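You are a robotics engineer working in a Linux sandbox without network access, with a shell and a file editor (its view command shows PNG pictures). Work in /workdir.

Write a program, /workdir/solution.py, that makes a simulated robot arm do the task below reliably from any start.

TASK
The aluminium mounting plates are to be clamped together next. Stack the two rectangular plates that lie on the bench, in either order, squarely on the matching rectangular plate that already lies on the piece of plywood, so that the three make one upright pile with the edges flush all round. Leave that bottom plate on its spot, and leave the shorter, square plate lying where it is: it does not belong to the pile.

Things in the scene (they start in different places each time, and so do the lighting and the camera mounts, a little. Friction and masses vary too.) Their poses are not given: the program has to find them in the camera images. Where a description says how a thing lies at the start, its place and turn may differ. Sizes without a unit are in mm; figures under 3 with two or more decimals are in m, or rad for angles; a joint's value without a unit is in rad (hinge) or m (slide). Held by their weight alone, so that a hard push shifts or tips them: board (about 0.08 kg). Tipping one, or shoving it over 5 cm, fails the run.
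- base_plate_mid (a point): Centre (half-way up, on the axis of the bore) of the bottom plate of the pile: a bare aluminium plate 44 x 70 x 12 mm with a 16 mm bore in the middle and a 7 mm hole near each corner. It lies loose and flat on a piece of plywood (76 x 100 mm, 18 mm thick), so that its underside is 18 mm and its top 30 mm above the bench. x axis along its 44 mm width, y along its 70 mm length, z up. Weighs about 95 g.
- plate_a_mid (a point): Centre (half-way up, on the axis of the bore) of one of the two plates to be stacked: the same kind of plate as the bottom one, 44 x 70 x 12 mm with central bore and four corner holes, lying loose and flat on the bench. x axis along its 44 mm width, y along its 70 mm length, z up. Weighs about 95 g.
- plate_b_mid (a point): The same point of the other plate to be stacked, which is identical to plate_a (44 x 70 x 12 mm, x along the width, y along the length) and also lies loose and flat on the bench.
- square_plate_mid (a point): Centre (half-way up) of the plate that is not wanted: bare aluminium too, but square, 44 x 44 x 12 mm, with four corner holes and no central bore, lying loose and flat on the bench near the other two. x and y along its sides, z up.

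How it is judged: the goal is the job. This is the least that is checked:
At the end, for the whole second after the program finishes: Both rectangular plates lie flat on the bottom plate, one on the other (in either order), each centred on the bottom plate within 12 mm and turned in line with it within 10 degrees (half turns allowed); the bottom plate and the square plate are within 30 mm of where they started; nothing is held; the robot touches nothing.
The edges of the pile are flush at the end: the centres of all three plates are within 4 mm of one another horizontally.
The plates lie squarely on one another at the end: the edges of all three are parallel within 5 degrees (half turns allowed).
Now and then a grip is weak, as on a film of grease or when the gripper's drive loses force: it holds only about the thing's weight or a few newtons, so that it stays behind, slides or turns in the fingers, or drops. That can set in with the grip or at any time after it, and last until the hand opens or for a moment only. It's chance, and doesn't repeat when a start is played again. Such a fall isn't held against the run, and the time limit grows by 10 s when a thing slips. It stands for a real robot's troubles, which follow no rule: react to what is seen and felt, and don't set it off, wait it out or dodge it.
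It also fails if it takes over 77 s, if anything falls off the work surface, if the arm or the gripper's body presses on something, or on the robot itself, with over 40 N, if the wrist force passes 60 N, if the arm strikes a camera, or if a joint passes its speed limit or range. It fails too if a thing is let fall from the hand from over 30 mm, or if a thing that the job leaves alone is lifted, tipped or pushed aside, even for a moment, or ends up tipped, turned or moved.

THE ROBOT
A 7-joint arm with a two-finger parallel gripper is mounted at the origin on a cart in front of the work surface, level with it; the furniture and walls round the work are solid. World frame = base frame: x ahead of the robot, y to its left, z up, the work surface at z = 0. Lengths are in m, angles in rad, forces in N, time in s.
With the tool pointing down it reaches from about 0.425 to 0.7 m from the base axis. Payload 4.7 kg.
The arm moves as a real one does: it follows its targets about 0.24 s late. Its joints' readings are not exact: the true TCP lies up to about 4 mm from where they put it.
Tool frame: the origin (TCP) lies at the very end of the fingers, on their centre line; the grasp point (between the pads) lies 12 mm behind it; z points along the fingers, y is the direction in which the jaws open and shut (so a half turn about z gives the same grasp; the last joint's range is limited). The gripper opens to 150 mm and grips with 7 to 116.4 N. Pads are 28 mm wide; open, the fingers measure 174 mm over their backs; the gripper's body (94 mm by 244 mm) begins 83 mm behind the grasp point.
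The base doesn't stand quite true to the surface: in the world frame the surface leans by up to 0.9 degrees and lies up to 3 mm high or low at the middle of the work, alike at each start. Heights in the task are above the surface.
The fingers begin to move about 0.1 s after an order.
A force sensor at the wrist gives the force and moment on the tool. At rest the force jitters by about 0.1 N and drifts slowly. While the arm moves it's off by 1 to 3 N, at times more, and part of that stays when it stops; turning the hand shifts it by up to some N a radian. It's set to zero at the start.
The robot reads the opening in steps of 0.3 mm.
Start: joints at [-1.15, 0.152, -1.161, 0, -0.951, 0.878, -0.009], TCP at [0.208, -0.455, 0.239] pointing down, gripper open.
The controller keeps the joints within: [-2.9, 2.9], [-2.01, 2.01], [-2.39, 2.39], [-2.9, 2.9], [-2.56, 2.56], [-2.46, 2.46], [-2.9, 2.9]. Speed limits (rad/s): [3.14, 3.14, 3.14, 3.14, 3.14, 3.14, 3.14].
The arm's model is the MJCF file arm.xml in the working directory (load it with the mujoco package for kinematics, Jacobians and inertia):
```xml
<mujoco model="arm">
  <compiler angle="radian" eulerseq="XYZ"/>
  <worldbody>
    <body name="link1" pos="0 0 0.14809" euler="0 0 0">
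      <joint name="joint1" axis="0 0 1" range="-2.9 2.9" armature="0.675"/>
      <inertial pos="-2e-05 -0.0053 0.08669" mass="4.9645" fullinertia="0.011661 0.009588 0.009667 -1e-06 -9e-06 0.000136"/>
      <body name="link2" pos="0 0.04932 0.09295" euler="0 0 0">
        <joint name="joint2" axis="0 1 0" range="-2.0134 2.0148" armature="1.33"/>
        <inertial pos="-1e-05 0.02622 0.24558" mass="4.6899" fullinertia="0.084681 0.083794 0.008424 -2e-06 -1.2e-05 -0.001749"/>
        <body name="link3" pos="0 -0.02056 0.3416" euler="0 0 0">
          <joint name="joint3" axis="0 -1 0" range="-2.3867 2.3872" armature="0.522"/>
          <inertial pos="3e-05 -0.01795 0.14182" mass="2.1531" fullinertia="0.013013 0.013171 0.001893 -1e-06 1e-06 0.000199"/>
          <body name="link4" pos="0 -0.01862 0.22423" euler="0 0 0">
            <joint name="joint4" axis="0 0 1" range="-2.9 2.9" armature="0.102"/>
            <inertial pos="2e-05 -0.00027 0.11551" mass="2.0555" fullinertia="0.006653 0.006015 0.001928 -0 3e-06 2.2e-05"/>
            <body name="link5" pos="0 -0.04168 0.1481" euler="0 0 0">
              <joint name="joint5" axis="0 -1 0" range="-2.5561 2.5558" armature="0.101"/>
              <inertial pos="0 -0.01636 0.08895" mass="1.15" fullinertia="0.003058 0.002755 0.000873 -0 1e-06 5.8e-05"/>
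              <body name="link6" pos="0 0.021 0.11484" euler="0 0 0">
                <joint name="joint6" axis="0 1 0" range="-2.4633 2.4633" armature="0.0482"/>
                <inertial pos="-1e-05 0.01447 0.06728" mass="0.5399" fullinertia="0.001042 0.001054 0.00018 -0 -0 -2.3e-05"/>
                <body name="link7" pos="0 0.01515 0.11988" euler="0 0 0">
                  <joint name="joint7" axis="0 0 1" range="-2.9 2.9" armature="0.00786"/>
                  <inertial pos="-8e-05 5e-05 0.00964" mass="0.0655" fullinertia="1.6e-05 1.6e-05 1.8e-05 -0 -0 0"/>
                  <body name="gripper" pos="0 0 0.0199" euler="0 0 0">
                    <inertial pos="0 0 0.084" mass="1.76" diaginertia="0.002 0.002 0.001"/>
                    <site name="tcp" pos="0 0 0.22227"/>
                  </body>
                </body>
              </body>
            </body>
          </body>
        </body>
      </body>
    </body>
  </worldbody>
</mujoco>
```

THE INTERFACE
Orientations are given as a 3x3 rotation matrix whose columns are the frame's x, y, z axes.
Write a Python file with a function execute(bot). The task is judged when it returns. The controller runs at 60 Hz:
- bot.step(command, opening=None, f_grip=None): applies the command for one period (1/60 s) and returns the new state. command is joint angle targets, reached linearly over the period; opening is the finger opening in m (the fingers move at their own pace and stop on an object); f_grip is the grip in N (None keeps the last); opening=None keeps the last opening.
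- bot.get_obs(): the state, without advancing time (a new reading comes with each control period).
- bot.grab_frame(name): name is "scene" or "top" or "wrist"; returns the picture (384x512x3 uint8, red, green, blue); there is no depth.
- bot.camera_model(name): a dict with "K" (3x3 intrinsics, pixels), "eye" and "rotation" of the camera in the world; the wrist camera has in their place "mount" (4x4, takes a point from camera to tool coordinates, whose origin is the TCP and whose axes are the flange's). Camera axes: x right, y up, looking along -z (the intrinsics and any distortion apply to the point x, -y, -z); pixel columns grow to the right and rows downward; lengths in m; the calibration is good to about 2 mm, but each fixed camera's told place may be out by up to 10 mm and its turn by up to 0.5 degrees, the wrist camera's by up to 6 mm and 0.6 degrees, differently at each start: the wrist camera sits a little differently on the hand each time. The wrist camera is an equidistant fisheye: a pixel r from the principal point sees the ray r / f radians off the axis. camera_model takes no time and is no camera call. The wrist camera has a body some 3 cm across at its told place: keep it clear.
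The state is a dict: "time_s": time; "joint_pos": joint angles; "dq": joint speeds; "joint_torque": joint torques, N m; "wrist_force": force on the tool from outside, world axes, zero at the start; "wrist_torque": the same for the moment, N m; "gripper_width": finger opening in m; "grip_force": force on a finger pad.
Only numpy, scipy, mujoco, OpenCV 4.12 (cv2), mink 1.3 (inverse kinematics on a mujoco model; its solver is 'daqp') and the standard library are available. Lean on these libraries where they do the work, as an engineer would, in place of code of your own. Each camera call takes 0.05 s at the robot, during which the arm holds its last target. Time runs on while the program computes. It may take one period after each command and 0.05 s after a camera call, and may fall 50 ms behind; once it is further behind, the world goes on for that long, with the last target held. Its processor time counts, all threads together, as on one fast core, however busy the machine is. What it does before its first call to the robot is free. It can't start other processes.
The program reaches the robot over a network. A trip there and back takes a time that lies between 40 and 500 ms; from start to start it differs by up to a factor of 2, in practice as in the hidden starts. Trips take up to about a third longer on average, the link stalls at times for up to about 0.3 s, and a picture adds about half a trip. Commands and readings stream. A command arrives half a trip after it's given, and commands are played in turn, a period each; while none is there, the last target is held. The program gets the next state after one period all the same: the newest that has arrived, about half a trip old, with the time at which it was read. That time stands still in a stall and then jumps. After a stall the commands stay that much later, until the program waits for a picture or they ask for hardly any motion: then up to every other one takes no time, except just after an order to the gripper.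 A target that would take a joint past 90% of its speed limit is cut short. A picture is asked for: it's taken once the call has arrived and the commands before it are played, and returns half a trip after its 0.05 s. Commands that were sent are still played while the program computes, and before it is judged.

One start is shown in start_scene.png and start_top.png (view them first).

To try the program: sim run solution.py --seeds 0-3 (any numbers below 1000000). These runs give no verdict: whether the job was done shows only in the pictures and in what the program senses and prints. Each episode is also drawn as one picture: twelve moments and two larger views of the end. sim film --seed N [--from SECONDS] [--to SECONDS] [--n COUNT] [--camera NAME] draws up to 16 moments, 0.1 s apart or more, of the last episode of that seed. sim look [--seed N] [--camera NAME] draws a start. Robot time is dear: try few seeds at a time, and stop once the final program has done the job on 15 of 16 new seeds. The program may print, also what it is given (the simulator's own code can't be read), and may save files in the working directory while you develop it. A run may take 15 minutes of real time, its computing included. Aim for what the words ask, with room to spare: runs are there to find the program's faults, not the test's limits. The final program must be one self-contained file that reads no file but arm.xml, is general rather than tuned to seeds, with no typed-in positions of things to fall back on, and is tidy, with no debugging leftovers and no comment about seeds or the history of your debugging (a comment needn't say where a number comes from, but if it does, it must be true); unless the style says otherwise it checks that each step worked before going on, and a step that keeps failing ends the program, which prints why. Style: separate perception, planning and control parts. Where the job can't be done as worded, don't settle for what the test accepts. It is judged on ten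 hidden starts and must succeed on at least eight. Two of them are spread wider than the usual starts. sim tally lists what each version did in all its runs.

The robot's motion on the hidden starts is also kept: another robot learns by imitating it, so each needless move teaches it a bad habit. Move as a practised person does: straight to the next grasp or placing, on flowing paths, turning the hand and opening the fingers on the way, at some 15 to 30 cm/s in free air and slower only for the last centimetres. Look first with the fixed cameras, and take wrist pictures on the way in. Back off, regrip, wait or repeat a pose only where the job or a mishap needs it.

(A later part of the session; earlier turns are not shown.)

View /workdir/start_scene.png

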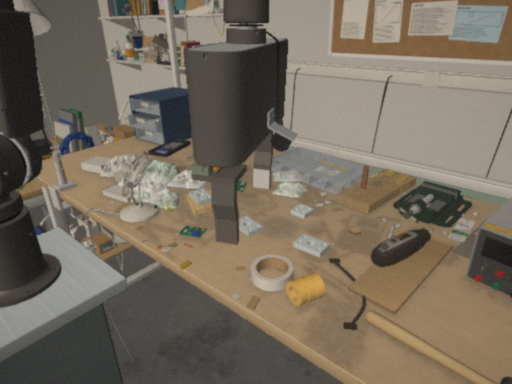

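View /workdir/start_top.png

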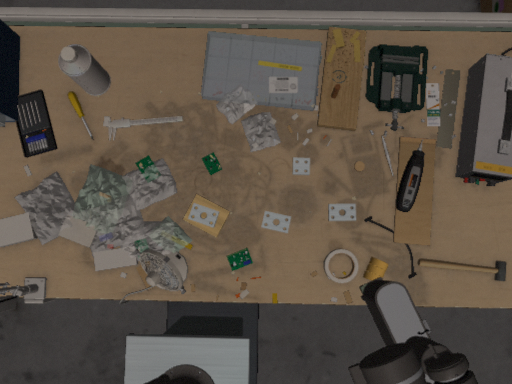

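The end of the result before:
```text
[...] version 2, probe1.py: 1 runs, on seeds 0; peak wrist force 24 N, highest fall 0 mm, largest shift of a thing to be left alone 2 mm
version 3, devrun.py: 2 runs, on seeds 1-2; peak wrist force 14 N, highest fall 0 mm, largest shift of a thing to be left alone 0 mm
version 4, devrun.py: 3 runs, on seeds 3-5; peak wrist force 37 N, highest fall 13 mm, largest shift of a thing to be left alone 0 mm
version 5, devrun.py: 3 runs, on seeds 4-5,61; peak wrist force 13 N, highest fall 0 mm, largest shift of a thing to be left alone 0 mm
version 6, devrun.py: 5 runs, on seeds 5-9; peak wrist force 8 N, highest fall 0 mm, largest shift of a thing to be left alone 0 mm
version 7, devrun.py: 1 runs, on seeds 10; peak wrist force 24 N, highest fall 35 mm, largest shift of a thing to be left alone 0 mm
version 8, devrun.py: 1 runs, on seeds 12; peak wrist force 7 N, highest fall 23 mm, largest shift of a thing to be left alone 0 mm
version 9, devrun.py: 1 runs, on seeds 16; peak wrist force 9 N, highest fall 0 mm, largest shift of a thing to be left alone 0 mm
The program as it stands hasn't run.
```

```bash
cd /workdir && (cat solution.py; echo "PLAN=[(1,'lift',.004),(1,'near',.2),(2,'near',.045)]"; cat dev/fault.py dev/tail.py) > devrun.py; sim run devrun.py --seeds 10
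```

```text
seed 10: ran (51.78 s, 1.62 s of it while the program computed)
  peaks (forces smoothed over 0.04 s; joint_speed as a share of its limit): {'wrist_N': 7.69, 'joint_speed': 0.43}
  printed:
       mount [-82.   24.7 206.5] [ -78.8  -22.2 -202.4] [297.3 256.3 189.5]
       1.9 measure_plate [ 458.5 -400.4   18.4] d=[ 4.8 -4.8  6.4] -0.0 152 152
       3.3 land False [-2.  -2.7  2.9]
       3.6 INJECT lift 0.004
    4.1 s: the plate slipped out of the fingers
       5.7 measure_plate [ 617.4 -272.1   17.6] d=[ 0.3  0.9 -0.7] -0.0 132 132
       5.7 measure_plate None 0 0
       find_fallen (array([ 458.9, -398.1,   19.2]), np.float64(0.08298178588512602))
       7.5 land False [-0.6 -0.7  1.8]
       9.3 INJECT near 0.2
    9.7 s: the plate slipped out of the fingers
       11.4 measure_plate [ 613.1 -269.6   16.4] d=[-4.2  2.5 -1.2] -0.1 132 132
       11.4 measure_plate [ 438.1 -208.4   18.8] d=[-3.7  3.6  0.4] -0.0 102 102
       find_fallen (array([ 504.8, -226.2,   18.4]), np.float64(0.2483530610918238))
       13.4 land False [-0.1  0.3  2.1]
       15.4 measure_held [-1.2 -0.8  8.7] d=[-1.3 -0.8 -0.3] 0.2 57 57
       15.4 measure_plate [527.3 -73.1  35.5] d=[-3.6  3.4 -0.9] -0.3 161 161
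       17.3 land True [0.1 0.4 0.9]
       17.6 measure_plate [527.5 -72.9  46.9] d=[ 0.2 -0.1 -0.6] -0.1 81 81
       18.8 measure_plate [ 438.  -208.3   18.6] d=[-0.2  0.1 -0.2] -0.2 59 59
       20.0 land False [0.1 0.  1.7]
       21.7 measure_held [ 0.9 -0.8  8.6] d=[ 0.9 -0.8 -0.6] 0.1 46 55
       21.7 measure_plate [527.1 -73.5  47.7] d=[-0.4 -0.6  0.8] 0.5 150 150
       21.8 INJECT near 0.045
    22.3 s: the plate slipped out of the fingers
       24.0 measure_plate None 0 13
       find_fallen (array([ 468.1, -147.6,   18.1]), np.float64(0.3401205780853924))
       25.9 land False [0.1 0.  1.7]
       27.7 measure_held [ 0.2 -0.9  8.4] d=[ 0.  -0.9 -0.8] 0.4 45 56
       27.7 measure_plate [530.5 -69.5  47.8] d=[3.4 3.9 0.1] 1.8 92 129
       31.1 land True [ 0.1 -0.   0.4]
    31.3 s: the middle plate is out of line
       32.9 measure_plate None 8 8
       find_fallen (array([529.3, -70.3,  48.3]), np.float64(0.1832810607071923))
       34.7 land False [-0.4 -2.9  1.7]
       35.9 measure_held [-2.8 -0.9  7.9] d=[-2.3 -0.9 -1.3] -0.2 42 57
       35.9 measure_plate [526.5 -73.6  35.4] d=[-0.7 -0.5 -0.1] -0.3 81 81
       37.8 land True [0.2 0.2 1. ]
       38.1 measure_plate [526.9 -73.4  46.8] d=[ 0.2 -0.  -0.6] -0.1 81 82
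       40.0 measure_plate [ 613.5 -270.5   15.3] d=[ 0.3 -1.  -1.1] 0.1 132 132
       find_fallen (array([ 440.5, -211.7,   18.9]), np.float64(0.057415000637678605))
       41.8 land False [0.1 0.1 1.8]
       43.6 measure_held [ 0.  -0.8  8.5] d=[ 0.3 -0.8 -0.7] 0.1 43 56
       43.6 measure_plate [526.7 -73.4  48.5] d=[-0.2 -0.   1.7] -0.1 142 150
       46.1 land True [ 0.1 -0.2 -0.6]
       46.4 measure_plate [527.  -73.4  59.7] d=[ 0.4  0.4 -0.9] -0.2 77 80
       47.6 measure_plate [526.7 -73.9  60.3] d=[-0.3 -0.5  0.7] 0.5 148 168
    Stacked: centres within 0.4 mm, edges within 0.4 degrees.
       done at 47.65
       TOPCHECK [-0.1 -1.4] -0.2 square [np.float64(0.034616477369997206)]
       id 3202
seed 10 drawn, picture: /workdir/pics/film_19_10.png
1 run
```

View /workdir/pics/film_19_10.png

```bash
cd /workdir && awk 'length>110{print FILENAME":"FNR": "length}' solution.py; cat dev/pl.py; cat dev/edlib.py; sim tally | tail -3
```

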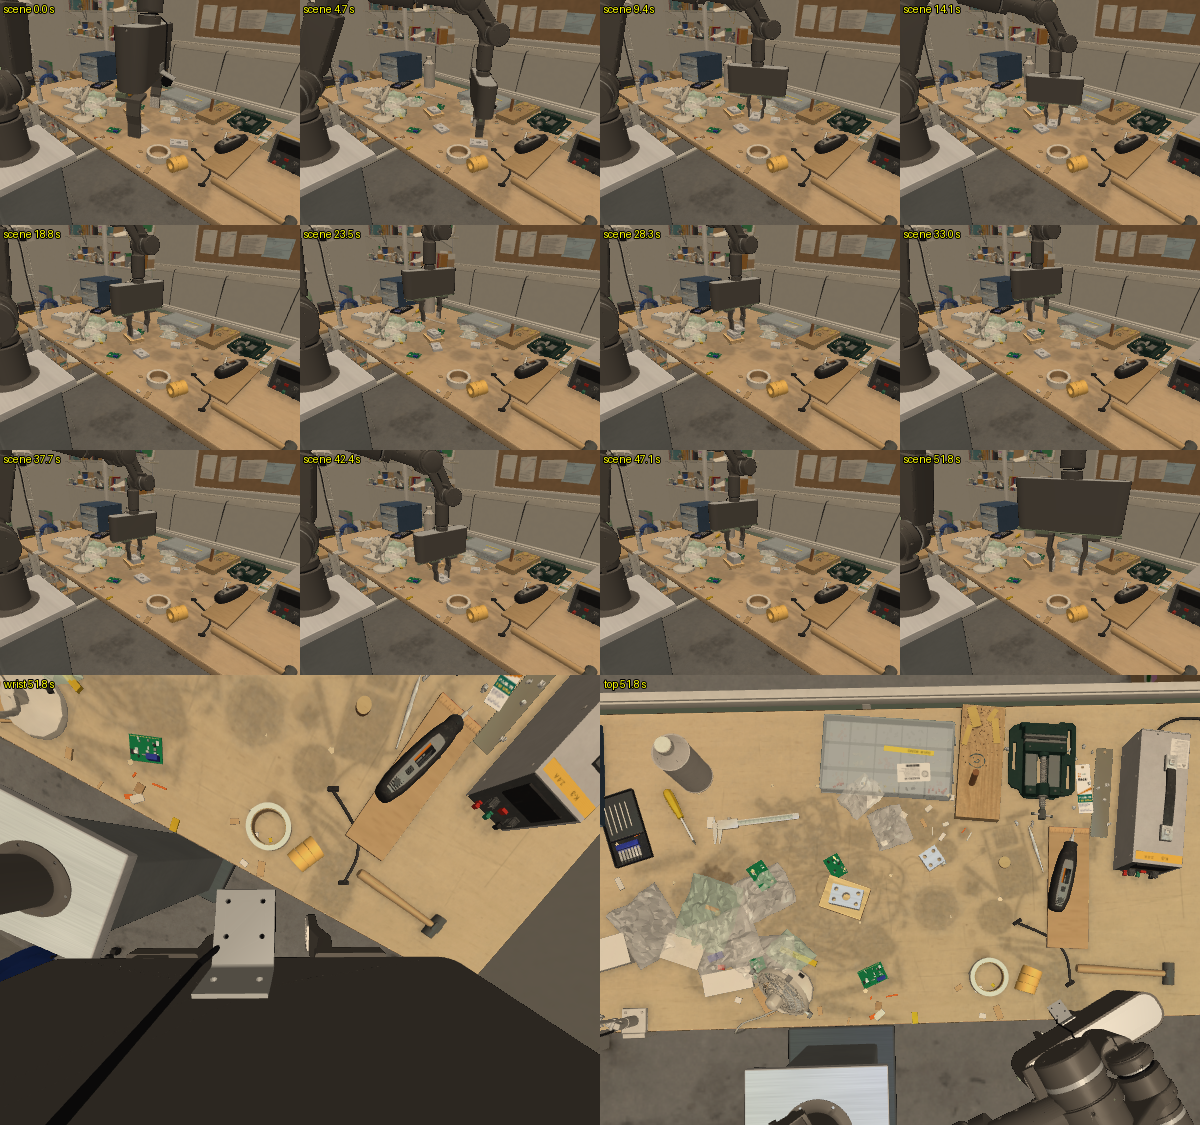

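```text
solution.py:744: 113
solution.py:751: 116
solution.py:873: 113
solution.py:907: 111
from show import *
D=load(sys.argv[1]);L=D['log'][:D.get('end')];t=np.array([l['time_s'] for l in L]);q=np.array([l['joint_pos'] for l in L]);c=np.array([l['cmd'] for l in L])
t0,t1=(float(x) for x in sys.argv[2:4]);im=np.full((1400,1900,3),255,np.uint8);X=(t-t0)/(t1-t0)*1900
def pl(y,row,sc,col):
    cv2.line(im,(0,row),(1900,row),(200,200,200));cv2.polylines(im,[np.c_[X,row-y*sc].astype(np.int32)],False,col,1,cv2.LINE_AA)
dt=np.maximum(np.gradient(t),1/60)
for j in range(7):
    pl(np.array([l['dq'][j] for l in L]),80+j*150,130 if j<6 else 50,(0,0,0));pl(np.r_[0,np.diff(c[:,j])]*60,80+j*150,130 if j<6 else 50,(0,160,255))
P=np.array([fk(x)[:3,3] for x in q]);C=np.array([fk(x)[:3,3] for x in c])
pl(np.linalg.norm(np.gradient(P,axis=0),axis=1)/dt,1370,800,(0,0,255));pl(np.r_[0,np.linalg.norm(np.diff(C,axis=0),axis=1)]*60,1370,800,(0,160,255));pl(P[:,2],1370,1500,(255,0,0))
for p in D['im']:x=int((p['pre']['time_s']-t0)/(t1-t0)*1900);cv2.line(im,(x,0),(x,1400),(0,200,0))
for s in range(int(t0),int(t1)+1):cv2.putText(im,str(s),(int((s-t0)/(t1-t0)*1900),1395),0,.5,(0,0,0))
cv2.imwrite('m0.png',im)
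s=open('solution.py').read()
def rep(a,b):
    global s
    assert s.count(a)==1,(s.count(a),a)
    s=s.replace(a,b)
def block(start,end,new):
    global s
    i=s.index(start);j=s.index(end,i);s=s[:i]+new+s[j:]
def save(): open('solution.py','w').write(s)
version 9, devrun.py: 1 runs, on seeds 16; peak wrist force 9 N, highest fall 0 mm, largest shift of a thing to be left alone 0 mm
version 10, devrun.py: 1 runs, on seeds 10; peak wrist force 8 N, highest fall 38 mm, largest shift of a thing to be left alone 0 mm
The program as it stands hasn't run.
```

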